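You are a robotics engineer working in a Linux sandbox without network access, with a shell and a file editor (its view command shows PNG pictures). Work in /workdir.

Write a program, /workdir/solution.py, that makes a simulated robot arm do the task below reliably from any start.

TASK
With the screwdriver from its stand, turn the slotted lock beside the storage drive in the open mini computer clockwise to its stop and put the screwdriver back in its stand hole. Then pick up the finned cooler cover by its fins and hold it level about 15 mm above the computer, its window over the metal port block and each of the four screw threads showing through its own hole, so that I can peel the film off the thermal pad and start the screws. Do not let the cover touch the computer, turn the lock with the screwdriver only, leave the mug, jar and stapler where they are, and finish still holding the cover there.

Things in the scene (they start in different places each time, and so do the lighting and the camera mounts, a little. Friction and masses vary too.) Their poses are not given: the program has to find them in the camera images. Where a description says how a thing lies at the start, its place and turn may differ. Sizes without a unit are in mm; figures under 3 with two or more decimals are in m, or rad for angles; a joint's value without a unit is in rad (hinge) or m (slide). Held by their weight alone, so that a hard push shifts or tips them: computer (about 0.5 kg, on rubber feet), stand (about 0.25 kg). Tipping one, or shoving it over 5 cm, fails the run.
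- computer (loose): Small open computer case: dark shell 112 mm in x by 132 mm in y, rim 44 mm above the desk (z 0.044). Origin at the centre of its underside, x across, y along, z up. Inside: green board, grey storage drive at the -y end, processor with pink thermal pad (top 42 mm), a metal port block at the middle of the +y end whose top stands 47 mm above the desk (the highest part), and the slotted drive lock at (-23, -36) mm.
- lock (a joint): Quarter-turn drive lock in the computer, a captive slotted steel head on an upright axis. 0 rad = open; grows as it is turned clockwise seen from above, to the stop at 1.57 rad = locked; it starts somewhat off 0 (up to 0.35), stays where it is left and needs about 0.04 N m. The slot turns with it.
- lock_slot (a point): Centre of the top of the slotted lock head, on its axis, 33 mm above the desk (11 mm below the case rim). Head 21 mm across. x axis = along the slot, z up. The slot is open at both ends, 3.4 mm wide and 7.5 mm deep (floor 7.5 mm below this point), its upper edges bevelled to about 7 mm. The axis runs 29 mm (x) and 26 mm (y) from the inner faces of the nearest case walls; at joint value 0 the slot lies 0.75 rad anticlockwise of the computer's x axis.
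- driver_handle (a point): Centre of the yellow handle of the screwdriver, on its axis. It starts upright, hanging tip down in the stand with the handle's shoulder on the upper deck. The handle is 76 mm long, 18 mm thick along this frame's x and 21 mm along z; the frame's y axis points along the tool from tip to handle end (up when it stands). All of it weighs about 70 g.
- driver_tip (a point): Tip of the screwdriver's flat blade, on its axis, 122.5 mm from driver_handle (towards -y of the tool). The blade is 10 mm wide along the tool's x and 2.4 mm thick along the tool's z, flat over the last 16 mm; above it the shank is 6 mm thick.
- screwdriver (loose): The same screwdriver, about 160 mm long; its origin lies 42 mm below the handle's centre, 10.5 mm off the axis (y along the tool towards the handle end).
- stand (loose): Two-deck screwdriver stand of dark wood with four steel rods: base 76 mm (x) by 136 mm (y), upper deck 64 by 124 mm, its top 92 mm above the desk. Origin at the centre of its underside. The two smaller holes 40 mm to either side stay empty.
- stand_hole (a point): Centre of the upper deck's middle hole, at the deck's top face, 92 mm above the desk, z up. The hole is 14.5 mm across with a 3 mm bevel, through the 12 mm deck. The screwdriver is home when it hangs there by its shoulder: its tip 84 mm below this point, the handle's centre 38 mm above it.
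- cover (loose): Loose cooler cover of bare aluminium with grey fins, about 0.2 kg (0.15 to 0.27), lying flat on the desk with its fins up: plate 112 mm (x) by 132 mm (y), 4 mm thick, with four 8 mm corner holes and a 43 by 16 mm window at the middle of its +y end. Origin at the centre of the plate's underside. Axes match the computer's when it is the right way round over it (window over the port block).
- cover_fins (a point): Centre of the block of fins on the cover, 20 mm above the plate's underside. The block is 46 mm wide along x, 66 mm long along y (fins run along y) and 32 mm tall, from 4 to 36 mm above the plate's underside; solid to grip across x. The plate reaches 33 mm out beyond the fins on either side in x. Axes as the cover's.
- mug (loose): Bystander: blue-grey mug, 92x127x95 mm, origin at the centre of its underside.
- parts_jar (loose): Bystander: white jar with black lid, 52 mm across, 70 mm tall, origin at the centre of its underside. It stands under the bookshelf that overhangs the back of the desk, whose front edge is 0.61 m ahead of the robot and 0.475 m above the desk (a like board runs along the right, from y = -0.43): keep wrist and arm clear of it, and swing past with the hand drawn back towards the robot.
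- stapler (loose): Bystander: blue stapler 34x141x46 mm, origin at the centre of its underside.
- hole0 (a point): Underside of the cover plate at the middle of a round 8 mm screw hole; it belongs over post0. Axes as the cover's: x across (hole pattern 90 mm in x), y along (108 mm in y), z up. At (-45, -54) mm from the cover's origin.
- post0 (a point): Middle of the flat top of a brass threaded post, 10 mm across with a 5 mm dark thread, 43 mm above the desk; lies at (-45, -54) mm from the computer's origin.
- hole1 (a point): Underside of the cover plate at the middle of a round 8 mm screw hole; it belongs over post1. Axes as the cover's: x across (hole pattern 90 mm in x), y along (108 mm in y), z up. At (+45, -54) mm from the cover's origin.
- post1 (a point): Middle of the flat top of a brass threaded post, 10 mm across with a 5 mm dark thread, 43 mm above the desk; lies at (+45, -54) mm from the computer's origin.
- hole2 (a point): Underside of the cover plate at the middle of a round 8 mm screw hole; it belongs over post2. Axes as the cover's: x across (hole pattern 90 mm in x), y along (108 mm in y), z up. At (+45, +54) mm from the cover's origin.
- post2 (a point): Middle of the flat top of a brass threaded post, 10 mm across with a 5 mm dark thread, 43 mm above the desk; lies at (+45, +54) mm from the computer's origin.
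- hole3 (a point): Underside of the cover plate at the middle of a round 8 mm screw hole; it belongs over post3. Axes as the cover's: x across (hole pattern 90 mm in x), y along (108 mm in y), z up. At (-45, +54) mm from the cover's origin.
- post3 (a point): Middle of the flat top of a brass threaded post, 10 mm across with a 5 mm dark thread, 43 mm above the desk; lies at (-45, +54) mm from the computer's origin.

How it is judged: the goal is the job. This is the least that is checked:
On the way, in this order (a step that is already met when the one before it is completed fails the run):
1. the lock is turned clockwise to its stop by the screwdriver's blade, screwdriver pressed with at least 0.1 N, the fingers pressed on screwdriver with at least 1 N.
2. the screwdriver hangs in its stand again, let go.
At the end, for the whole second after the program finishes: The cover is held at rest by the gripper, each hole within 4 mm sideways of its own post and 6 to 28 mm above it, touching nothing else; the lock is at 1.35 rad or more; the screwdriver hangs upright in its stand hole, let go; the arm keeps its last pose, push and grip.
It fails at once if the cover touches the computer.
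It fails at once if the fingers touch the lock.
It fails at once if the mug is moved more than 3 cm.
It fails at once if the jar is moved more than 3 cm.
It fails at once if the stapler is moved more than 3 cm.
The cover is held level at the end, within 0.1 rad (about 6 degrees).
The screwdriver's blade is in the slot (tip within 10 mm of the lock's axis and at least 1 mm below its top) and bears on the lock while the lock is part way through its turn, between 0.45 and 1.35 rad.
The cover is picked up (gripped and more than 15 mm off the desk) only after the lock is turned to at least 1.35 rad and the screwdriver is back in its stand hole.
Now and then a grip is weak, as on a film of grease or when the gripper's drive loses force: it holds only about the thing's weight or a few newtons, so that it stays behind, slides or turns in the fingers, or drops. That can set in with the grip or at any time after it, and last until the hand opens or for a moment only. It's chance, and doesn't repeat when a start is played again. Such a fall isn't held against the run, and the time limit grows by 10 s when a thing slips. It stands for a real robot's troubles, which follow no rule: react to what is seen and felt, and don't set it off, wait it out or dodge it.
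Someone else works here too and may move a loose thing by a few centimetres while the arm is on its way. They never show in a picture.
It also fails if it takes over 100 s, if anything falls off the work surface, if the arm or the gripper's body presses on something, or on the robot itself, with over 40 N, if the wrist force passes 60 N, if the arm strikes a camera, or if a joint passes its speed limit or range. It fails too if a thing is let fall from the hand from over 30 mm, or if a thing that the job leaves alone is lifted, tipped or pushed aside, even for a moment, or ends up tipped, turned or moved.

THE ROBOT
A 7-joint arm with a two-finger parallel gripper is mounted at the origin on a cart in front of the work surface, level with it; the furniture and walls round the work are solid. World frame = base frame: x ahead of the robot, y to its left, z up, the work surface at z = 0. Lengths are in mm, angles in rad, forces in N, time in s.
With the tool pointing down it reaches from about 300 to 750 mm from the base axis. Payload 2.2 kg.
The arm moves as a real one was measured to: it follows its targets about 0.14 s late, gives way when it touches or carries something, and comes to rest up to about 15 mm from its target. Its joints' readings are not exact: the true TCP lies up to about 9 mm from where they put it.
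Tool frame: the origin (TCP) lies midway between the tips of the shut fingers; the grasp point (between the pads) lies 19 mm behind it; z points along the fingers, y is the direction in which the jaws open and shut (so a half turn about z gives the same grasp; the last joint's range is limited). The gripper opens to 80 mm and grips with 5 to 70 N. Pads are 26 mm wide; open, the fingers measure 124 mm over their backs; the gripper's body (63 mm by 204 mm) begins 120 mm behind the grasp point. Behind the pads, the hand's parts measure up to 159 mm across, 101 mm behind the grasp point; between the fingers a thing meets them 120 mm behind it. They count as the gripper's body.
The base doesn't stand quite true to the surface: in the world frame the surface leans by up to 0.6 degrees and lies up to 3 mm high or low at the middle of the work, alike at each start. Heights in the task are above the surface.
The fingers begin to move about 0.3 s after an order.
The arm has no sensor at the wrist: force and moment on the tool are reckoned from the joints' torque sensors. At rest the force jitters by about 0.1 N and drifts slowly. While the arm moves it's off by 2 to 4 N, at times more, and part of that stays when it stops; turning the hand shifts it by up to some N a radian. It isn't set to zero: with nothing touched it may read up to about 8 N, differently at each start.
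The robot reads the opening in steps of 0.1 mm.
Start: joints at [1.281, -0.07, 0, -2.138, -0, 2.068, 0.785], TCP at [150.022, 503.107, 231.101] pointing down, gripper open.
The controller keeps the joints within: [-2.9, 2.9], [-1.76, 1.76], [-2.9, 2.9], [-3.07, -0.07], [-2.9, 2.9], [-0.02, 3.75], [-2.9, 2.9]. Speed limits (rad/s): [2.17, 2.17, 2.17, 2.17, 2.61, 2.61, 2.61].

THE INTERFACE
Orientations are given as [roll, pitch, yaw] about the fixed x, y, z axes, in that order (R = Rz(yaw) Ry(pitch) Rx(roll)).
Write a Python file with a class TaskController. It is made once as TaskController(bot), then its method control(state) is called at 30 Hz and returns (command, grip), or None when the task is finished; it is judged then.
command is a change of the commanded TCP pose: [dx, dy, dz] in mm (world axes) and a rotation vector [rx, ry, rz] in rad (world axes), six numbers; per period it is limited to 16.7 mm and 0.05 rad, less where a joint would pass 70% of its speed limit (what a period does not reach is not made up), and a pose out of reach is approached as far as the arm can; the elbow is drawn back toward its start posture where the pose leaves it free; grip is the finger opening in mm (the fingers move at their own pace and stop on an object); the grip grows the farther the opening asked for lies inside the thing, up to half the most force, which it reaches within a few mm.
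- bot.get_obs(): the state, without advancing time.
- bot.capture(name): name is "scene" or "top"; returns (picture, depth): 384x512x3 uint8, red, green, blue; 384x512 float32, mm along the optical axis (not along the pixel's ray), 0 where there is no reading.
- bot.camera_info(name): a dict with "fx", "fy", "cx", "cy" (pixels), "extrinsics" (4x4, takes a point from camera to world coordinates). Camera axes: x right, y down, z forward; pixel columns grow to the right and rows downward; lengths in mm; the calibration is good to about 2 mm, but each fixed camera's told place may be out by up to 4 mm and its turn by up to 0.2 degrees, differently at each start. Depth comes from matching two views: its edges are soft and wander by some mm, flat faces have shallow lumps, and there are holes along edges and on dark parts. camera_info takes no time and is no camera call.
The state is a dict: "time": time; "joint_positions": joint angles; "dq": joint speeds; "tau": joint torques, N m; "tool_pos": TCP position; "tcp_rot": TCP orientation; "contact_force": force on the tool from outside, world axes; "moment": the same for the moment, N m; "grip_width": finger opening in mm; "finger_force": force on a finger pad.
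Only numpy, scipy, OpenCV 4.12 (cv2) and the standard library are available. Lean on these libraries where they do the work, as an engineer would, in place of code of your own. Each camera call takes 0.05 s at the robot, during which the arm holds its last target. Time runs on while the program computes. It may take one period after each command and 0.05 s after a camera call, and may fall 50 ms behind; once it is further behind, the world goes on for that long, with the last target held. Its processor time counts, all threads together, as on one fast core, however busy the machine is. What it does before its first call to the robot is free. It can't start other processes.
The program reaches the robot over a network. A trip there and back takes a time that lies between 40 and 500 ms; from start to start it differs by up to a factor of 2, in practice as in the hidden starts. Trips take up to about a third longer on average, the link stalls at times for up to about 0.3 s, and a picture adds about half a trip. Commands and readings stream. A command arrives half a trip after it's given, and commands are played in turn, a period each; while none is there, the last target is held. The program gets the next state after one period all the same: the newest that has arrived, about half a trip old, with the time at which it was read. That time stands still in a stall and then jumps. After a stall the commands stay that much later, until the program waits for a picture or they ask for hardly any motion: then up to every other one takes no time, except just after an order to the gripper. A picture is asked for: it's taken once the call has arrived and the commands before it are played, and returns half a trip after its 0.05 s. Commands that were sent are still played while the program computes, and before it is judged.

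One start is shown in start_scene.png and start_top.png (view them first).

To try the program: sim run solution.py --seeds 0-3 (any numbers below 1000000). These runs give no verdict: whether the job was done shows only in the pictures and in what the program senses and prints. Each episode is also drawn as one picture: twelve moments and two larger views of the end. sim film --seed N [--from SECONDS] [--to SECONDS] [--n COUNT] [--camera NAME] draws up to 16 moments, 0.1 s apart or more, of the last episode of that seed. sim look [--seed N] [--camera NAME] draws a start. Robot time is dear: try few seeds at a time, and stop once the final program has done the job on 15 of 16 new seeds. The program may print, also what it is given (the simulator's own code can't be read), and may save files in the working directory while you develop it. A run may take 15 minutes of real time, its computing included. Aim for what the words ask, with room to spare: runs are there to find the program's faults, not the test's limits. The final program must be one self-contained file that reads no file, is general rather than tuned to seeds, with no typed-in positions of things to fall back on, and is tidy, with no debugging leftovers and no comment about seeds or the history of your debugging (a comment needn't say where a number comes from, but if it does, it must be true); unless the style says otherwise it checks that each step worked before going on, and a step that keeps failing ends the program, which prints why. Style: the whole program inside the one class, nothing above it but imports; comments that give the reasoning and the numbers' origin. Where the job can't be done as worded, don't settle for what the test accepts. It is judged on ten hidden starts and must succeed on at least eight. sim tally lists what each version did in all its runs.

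View /workdir/start_scene.png

View /workdir/start_top.png

```bash
cd /workdir; ls -la; sim --help; sim run --help; sim look --help; sim film --help; nproc; python3 -c "import numpy, scipy, cv2; print(numpy.__version__, scipy.__version__, cv2.__version__)"
```

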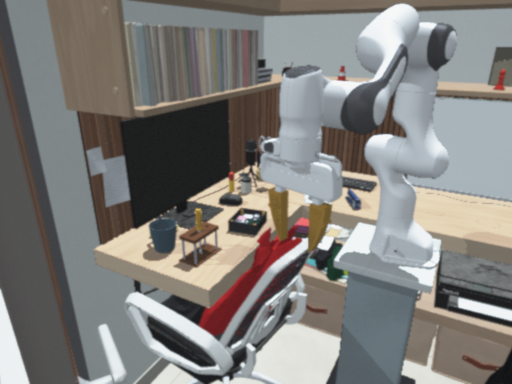

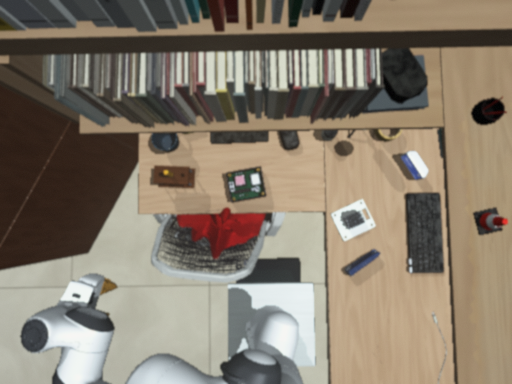

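```text
total 516
drwxr-xr-x  3 agent agent   4096 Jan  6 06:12 .
drwxr-xr-x 23 root  root    4096 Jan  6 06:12 ..
drwxr-xr-x  2 agent agent   4096 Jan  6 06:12 pics
-rw-r--r--  1 agent agent 258179 Jan  1  1970 start_scene.png
-rw-r--r--  1 agent agent 251290 Jan  1  1970 start_top.png
usage: sim [-h] {run,look,film,tally} ...

positional arguments:
  {run,look,film,tally}

options:
  -h, --help            show this help message and exit
usage: sim run [-h] [--seeds SEEDS] [--film] program

positional arguments:
  program

options:
  -h, --help     show this help message and exit
  --seeds SEEDS
  --film
usage: sim look [-h] [--seed SEED] [--camera CAMERA]

options:
  -h, --help       show this help message and exit
  --seed SEED
  --camera CAMERA
usage: sim film [-h] [--seed SEED] [--from START] [--to STOP] [--n N]
                [--camera CAMERA]

options:
  -h, --help       show this help message and exit
  --seed SEED
  --from START
  --to STOP
  --n N
  --camera CAMERA
4
2.3.5 1.16.1 4.12.0
```

```bash
cd /workdir; mkdir -p dev data; cat > dev/grab.py <<'E'
import numpy as np, pickle, time, os
class TaskController:
    def __init__(self, bot):
        self.bot=bot
        self.n=0
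        d={}
        d['obs']=bot.get_obs()
        print(d['obs'])
        for c in ['scene','top']:
            d[c+'_info']=bot.camera_info(c); print(d[c+'_info'])
            d[c]=[]
            for i in range(4):
                d[c].append(bot.capture(c)); print(bot.get_obs()['time'])
        k=len(os.listdir('/workdir/data'))
        pickle.dump(d,open('/workdir/data/g%d_%d.pkl'%(k,int(time.time()*1000)%100000),'wb'))
    def control(self,s):
        self.n+=1
        print(s['time'],s['tool_pos'],s['contact_force'])
        if self.n>5: return None
        return np.zeros(6),80
E
sim run dev/grab.py --seeds 0; ls data pics
```

```text
seed 0: ran (3.24 s)
  peaks (forces smoothed over 0.04 s; joint_speed as a share of its limit): {'wrist_N': 0.02, 'joint_speed': 0.0}
  printed:
    {'time': 0.0, 'joint_positions': array([ 1.28099507e+00, -6.94797200e-02, -1.13741905e-03, -2.13750410e+00,
            4.61331934e-08,  2.06789497e+00,  7.85009339e-01]), 'dq': array([-2.62147560e-03, -6.20402345e-04, -2.16224260e-03,  5.16984545e-05,
            1.25931869e-03,  4.15784224e-03,  6.17373119e-04]), 'tau': array([  1.11650483, -28.53279168,   1.16149744,  22.84639216,
             0.84265761,   2.16019852,  -0.09481637]), 'tool_pos': array([150.63819434, 503.10734851, 230.99897371]), 'tcp_rot': array([-3.14151365e+00,  1.29455111e-04,  1.27985105e+00]), 'contact_force': array([ 1.58864783,  0.99788654, -1.54033831]), 'moment': array([ 0.12941913, -0.33730547, -0.08516249]), 'finger_force': 0.0, 'grip_width': 80.497}
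    {'fx': 378.4794090463372, 'fy': 378.4794090463372, 'cx': 254.2806565650887, 'cy': 197.40383461680932, 'extrinsics': array([[-8.97250143e-01, -1.41271175e-01,  4.18311650e-01,
            -1.45108202e+02],
           [-4.40543317e-01,  3.49516306e-01, -8.26897780e-01,
             1.23153797e+03],
           [-2.93899218e-02, -9.26218553e-01, -3.75839627e-01,
             6.46387124e+02],
           [ 0.00000000e+00,  0.00000000e+00,  0.00000000e+00,
             1.00000000e+00]])}
    0.1583
    0.3667
    0.5917
    0.8083
    {'fx': 377.29788554754504, 'fy': 377.29788554754504, 'cx': 258.39172962058507, 'cy': 190.83904357839674, 'extrinsics': array([[ 4.06256205e-03, -9.96000488e-01,  8.92553834e-02,
             3.85554519e+02],
           [-9.99969035e-01, -4.64783243e-03, -6.35039698e-03,
             5.38229505e+01],
           [ 6.73984256e-03, -8.92268207e-02, -9.95988529e-01,
             1.40861178e+03],
           [ 0.00000000e+00,  0.00000000e+00,  0.00000000e+00,
             1.00000000e+00]])}
    1.0333
    1.2167
    1.4083
    1.6583
    1.6583 [150.63908897 503.1078218  230.99259434] [ 1.88282288  0.70805841 -1.46252277]
    1.675 [150.63952544 503.10660756 230.99326847] [ 1.80986636  0.73940442 -1.48796524]
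    1.725 [150.64360429 503.10854629 230.99641983] [ 1.80379111  0.74991196 -1.52660167]
    1.75 [150.646405   503.11156449 231.00046666] [ 1.93606532  0.7497257  -1.58333394]
    1.7667 [150.63599878 503.1113196  230.9964263 ] [ 1.89008685  0.71233002 -1.59141295]
    1.825 [150.64863415 503.10961602 231.00272714] [ 1.93815511  0.71903575 -1.49762334]
seed 0 drawn, picture: /workdir/pics/film_1_0.png
1 run
data:
g0_17048.pkl

pics:
film_1_0.png
```

```bash
cd /workdir; cat > dev/v1.py <<'E'
import pickle,glob,numpy as np,cv2
d=pickle.load(open(glob.glob('data/g0*')[0],'rb'))
def up(a,x0,y0,x1,y1,s): return cv2.resize(a[y0:y1,x0:x1],None,fx=s,fy=s,interpolation=cv2.INTER_NEAREST)
for c,box in (('top',(130,120,400,290,5)),('scene',(130,160,400,290,5))):
    rgb,dep=d[c][0]
    I=d[c+'_info'];T=I['extrinsics']
    v,u=np.mgrid[:384,:512]
    P=np.stack([(u-I['cx'])/I['fx']*dep,(v-I['cy'])/I['fy']*dep,dep],-1)@T[:3,:3].T+T[:3,3]
    z=cv2.applyColorMap(np.clip((P[...,2]+20)/160*255,0,255).astype('u1'),cv2.COLORMAP_TURBO);z[dep==0]=0
    cv2.imwrite('pics/a_%s.png'%c,np.vstack([up(rgb[...,::-1],*box),up(z,*box)]))
    print(np.std([x[0].astype(float) for x in d[c]],0).mean(), np.median(np.std([x[1] for x in d[c]],0)))
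E
python3 dev/v1.py
```

View /workdir/pics/a_top.png

View /workdir/pics/a_scene.png

View /workdir/pics/film_1_0.png

```text
0.6078371336367062 2.362111
0.4855425868015853 3.100172
```

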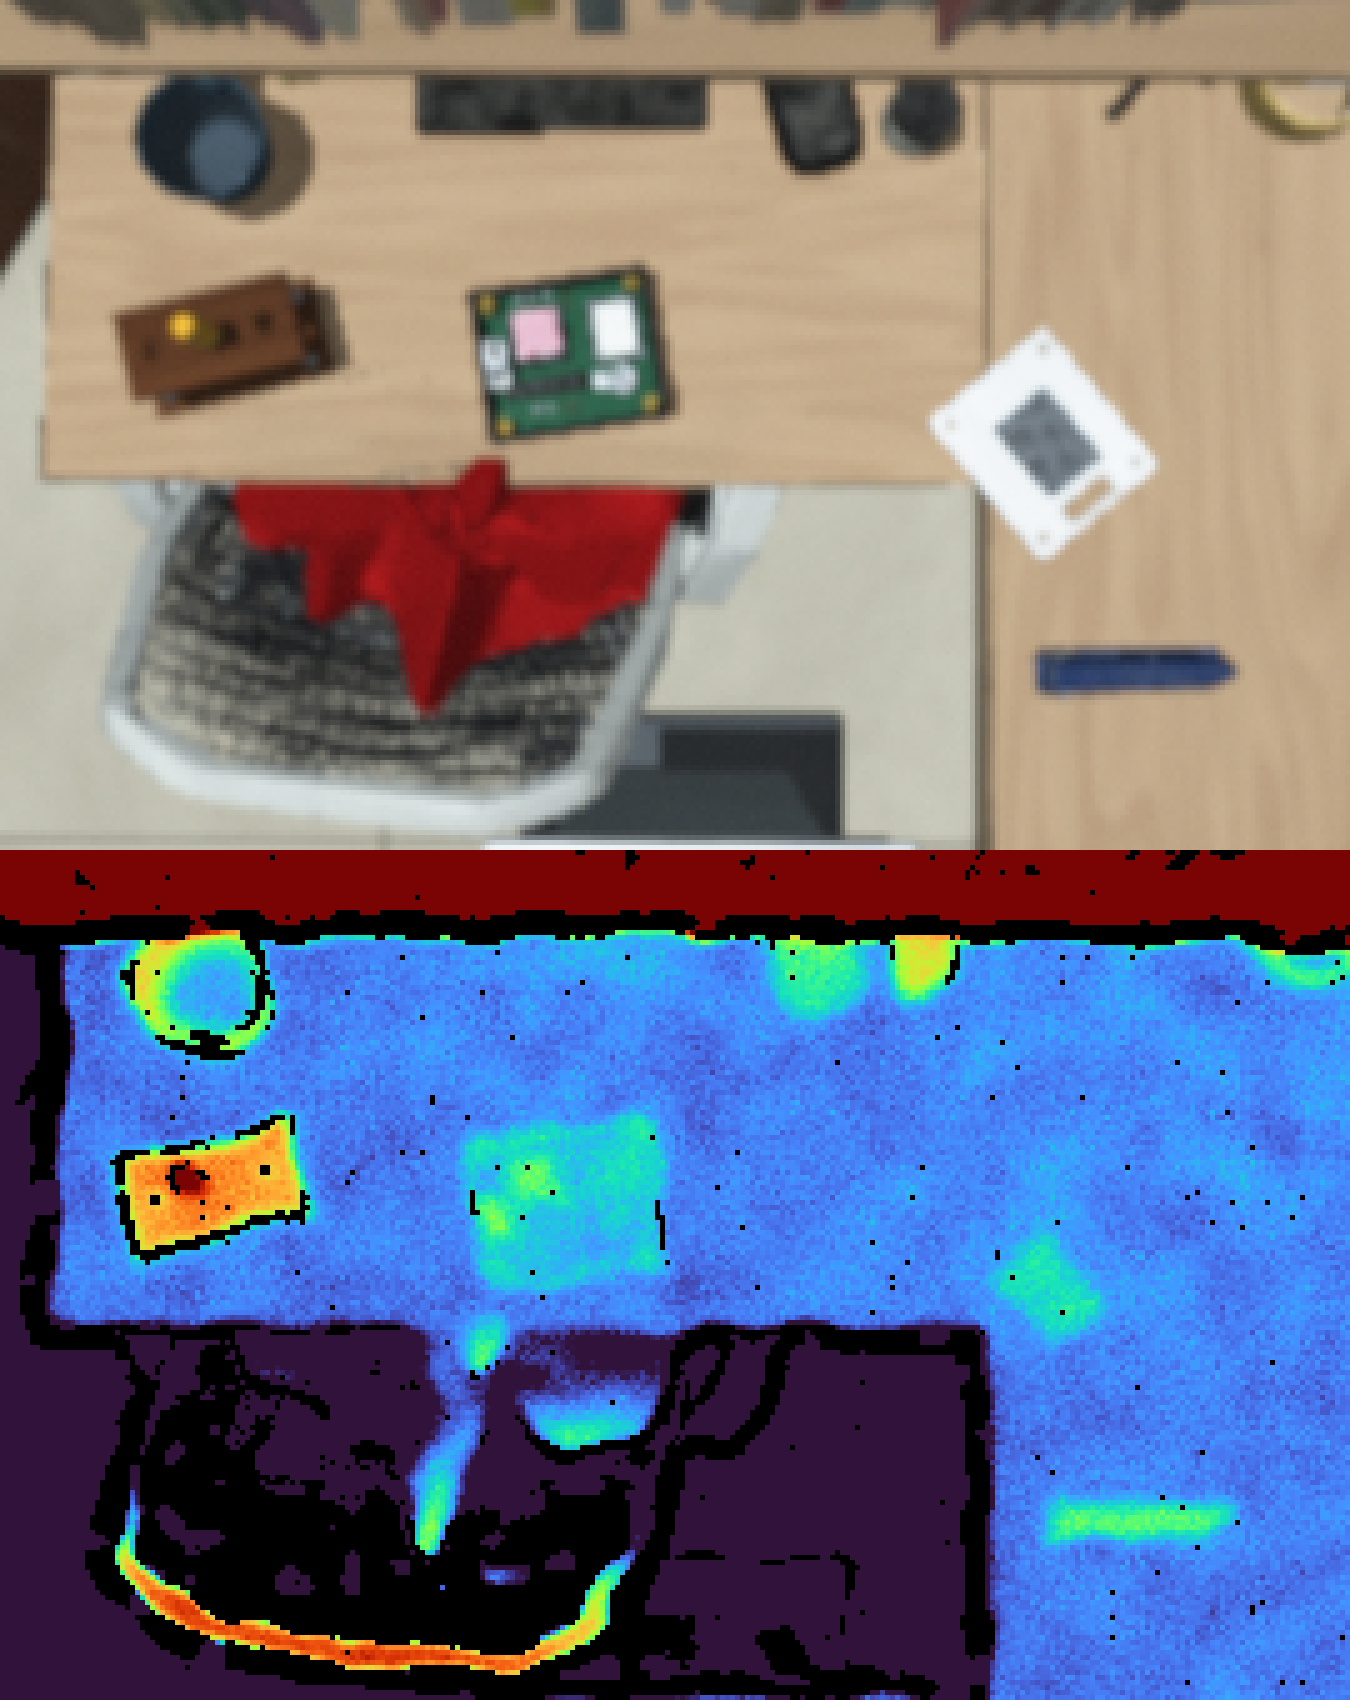

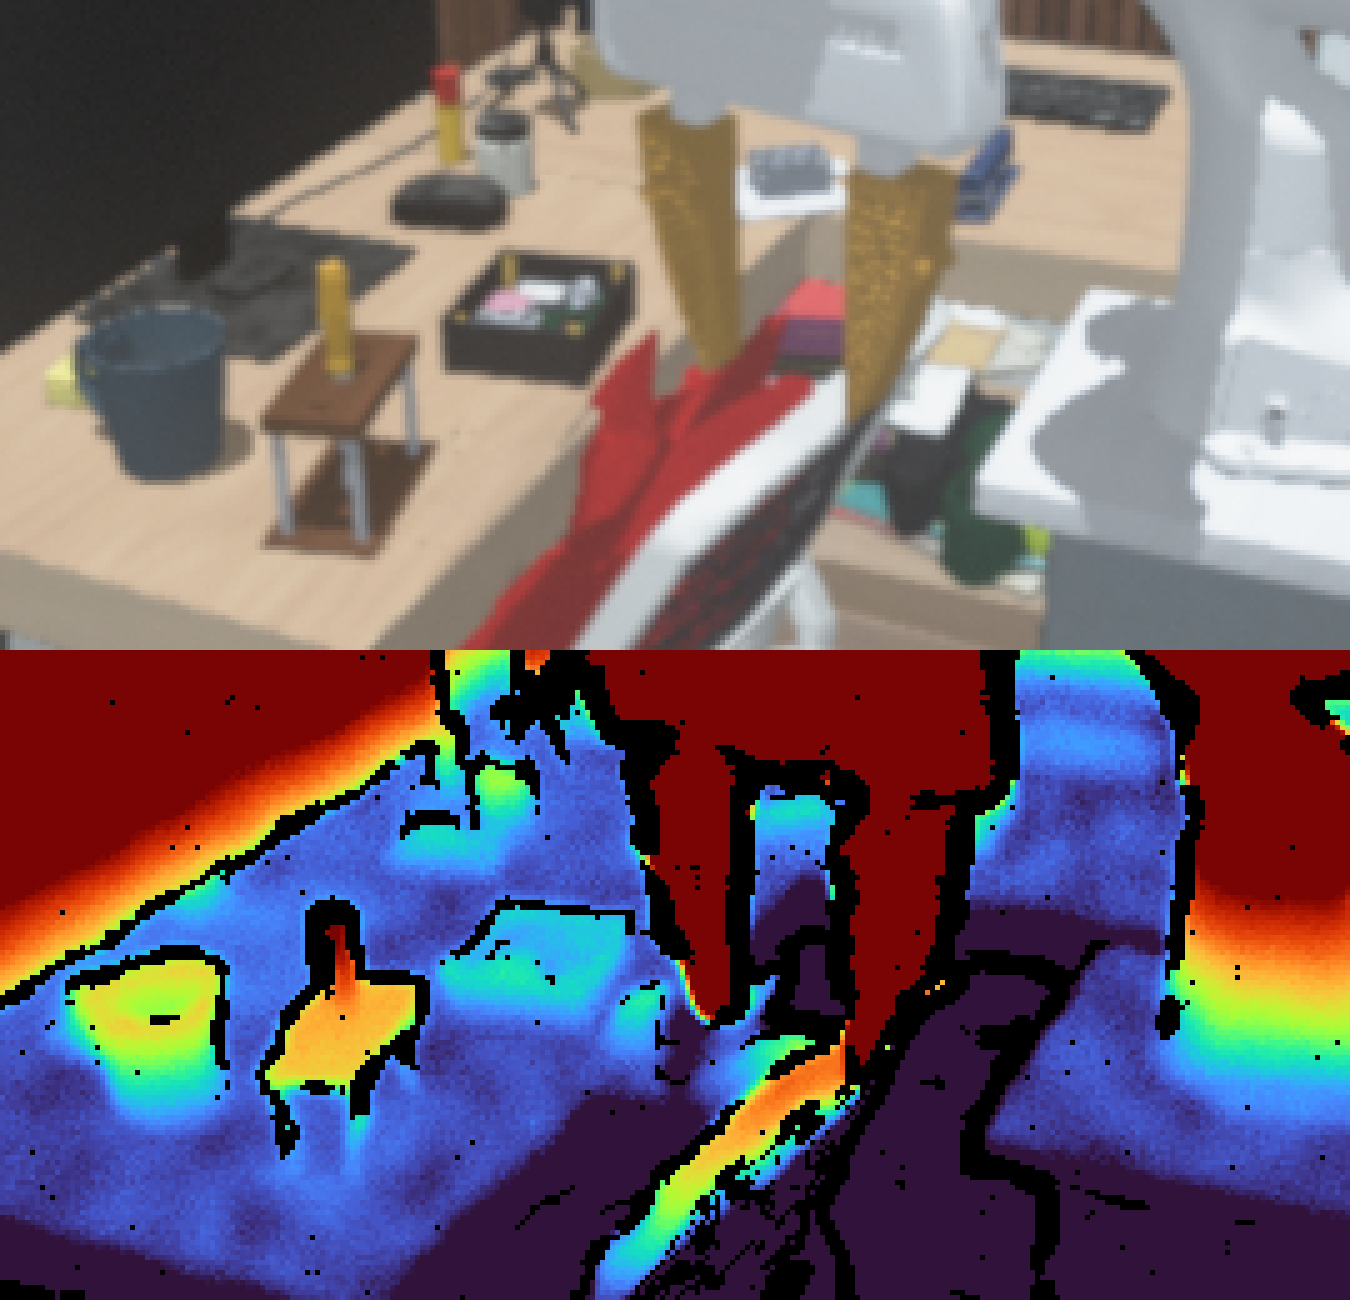

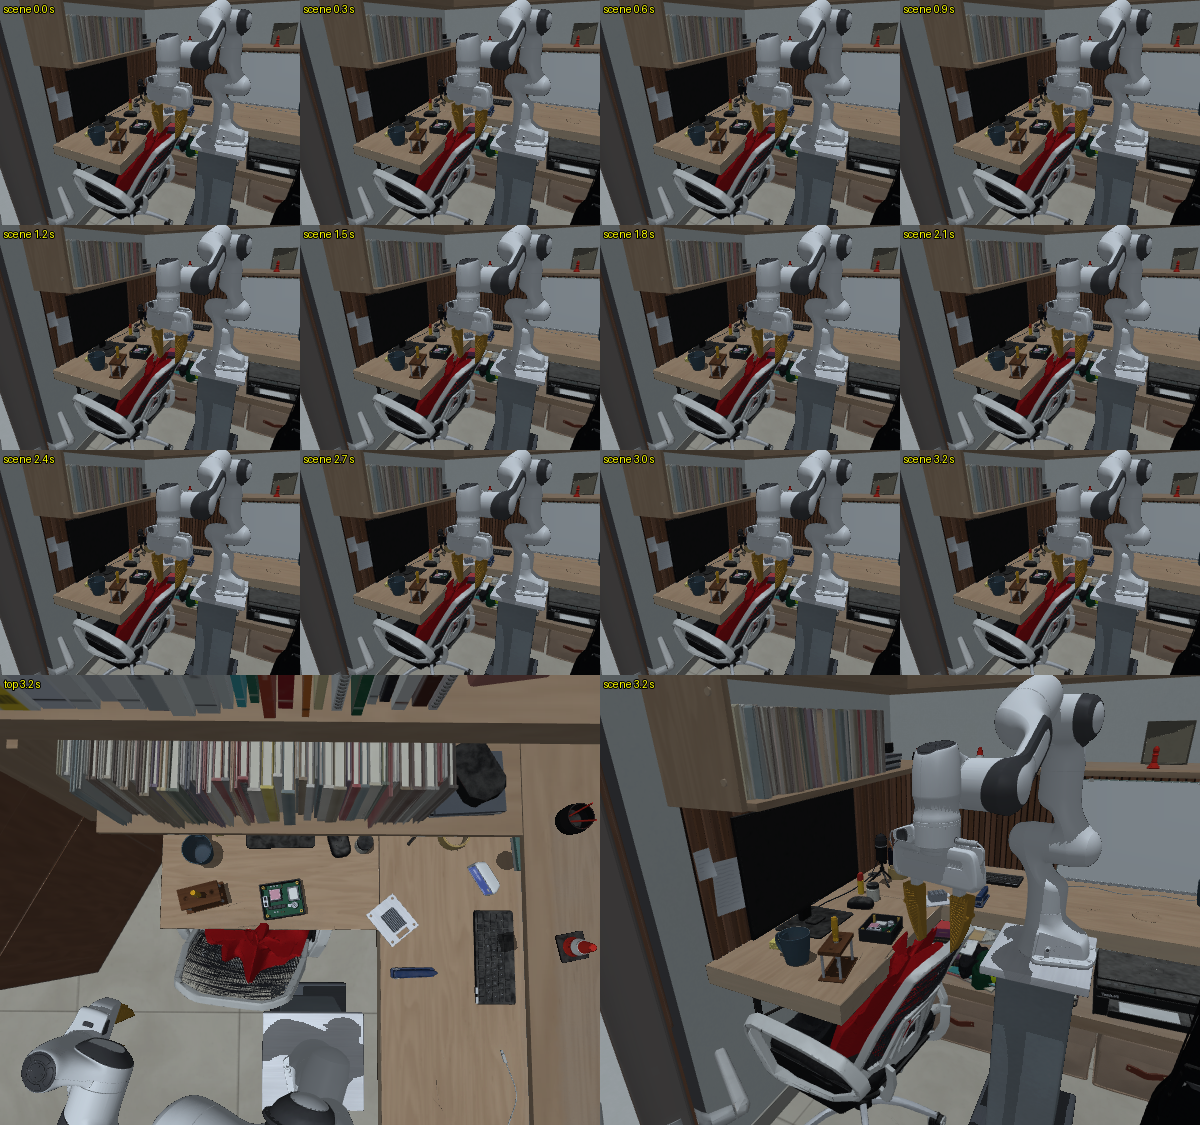

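```bash
cd /workdir; sed -i 's/range(4)/range(2)/; s/print(d\[.obs.\])/pass/; s/; print(d\[c+._info.\])//; s/; print(bot.get_obs()\[.time.\])//; s/print(s\[.time.\],.*/print(s["time"])/; s/self.n>5/self.n>0/' dev/grab.py; sim run dev/grab.py --seeds 1-11 | grep -v peaks | tr '\n' ' '; ls data
cat > dev/v2.py <<'E'
import pickle,glob,numpy as np,cv2
ims=[]
for f in sorted(glob.glob('data/g*'),key=lambda f:int(f[6:].split('_')[0])):
    d=pickle.load(open(f,'rb'))
    ims.append(cv2.resize(d['top'][0][0][115:290,130:400,::-1],None,fx=2.4,fy=2.4,interpolation=cv2.INTER_CUBIC))
    print(f,d['top_info']['extrinsics'][:3,3].round(),d['scene_info']['extrinsics'][:3,3].round(),d['top_info']['fx'],d['top_info']['cx'],d['obs']['tool_pos'].round(1))
cv2.imwrite('pics/a.png',np.vstack([np.hstack(ims[i:i+3]) for i in range(0,12,3)]))
E
python3 dev/v2.py
```

View /workdir/pics/a.png

```text
seed 1: ran (2.07 s)   printed:     0.725 seed 2: ran (2.07 s)   printed:     0.725 seed 3: ran (2.33 s)   printed:     0.9667 seed 4: ran (2.32 s)   printed:     0.9583 seed 5: ran (2.3 s)   printed:     0.9333 seed 6: ran (2.21 s)   printed:     0.85 seed 7: ran (1.96 s)   printed:     0.625 seed 8: ran (2.27 s)   printed:     0.9167 seed 9: ran (2.02 s)   printed:     0.6667 seed 10: ran (2.07 s)   printed:     0.725 seed 11: ran (2.13 s)   printed:     0.7667 11 run g0_17048.pkl
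g10_48529.pkl
g11_49924.pkl
g1_12331.pkl
g2_12422.pkl
g3_14106.pkl
g4_14320.pkl
g5_31563.pkl
g6_32094.pkl
g7_33918.pkl
g8_39119.pkl
g9_48410.pkl
data/g0_17048.pkl [ 386.   54. 1409.] [-145. 1232.  646.] 377.29788554754504 258.39172962058507 [150.6 503.1 231. ]
data/g1_12331.pkl [ 372.   36. 1432.] [-149. 1230.  657.] 377.29788554754504 258.39172962058507 [150.6 503.1 231. ]
data/g2_12422.pkl [ 388.   42. 1406.] [-130. 1249.  651.] 377.29788554754504 258.39172962058507 [150.6 503.1 231. ]
data/g3_14106.pkl [ 388.   35. 1428.] [-140. 1241.  661.] 377.29788554754504 258.39172962058507 [150.6 503.1 231. ]
data/g4_14320.pkl [ 390.   41. 1403.] [-134. 1252.  671.] 377.29788554754504 258.39172962058507 [150.6 503.1 231. ]
data/g5_31563.pkl [ 363.   42. 1432.] [-139. 1258.  648.] 377.29788554754504 258.39172962058507 [150.6 503.1 231. ]
data/g6_32094.pkl [ 372.   22. 1432.] [-128. 1258.  672.] 377.29788554754504 258.39172962058507 [150.6 503.1 231. ]
data/g7_33918.pkl [ 390.   52. 1402.] [-158. 1237.  644.] 377.29788554754504 258.39172962058507 [150.6 503.1 231. ]
data/g8_39119.pkl [ 362.   49. 1422.] [-161. 1250.  668.] 377.29788554754504 258.39172962058507 [150.6 503.1 231. ]
data/g9_48410.pkl [ 360.   36. 1428.] [-147. 1263.  648.] 377.29788554754504 258.39172962058507 [150.6 503.1 231. ]
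data/g10_48529.pkl [ 376.   39. 1436.] [-158. 1251.  646.] 377.29788554754504 258.39172962058507 [150.6 503.1 231. ]
data/g11_49924.pkl [ 365.   40. 1403.] [-158. 1255.  669.] 377.29788554754504 258.39172962058507 [150.6 503.1 231. ]
```

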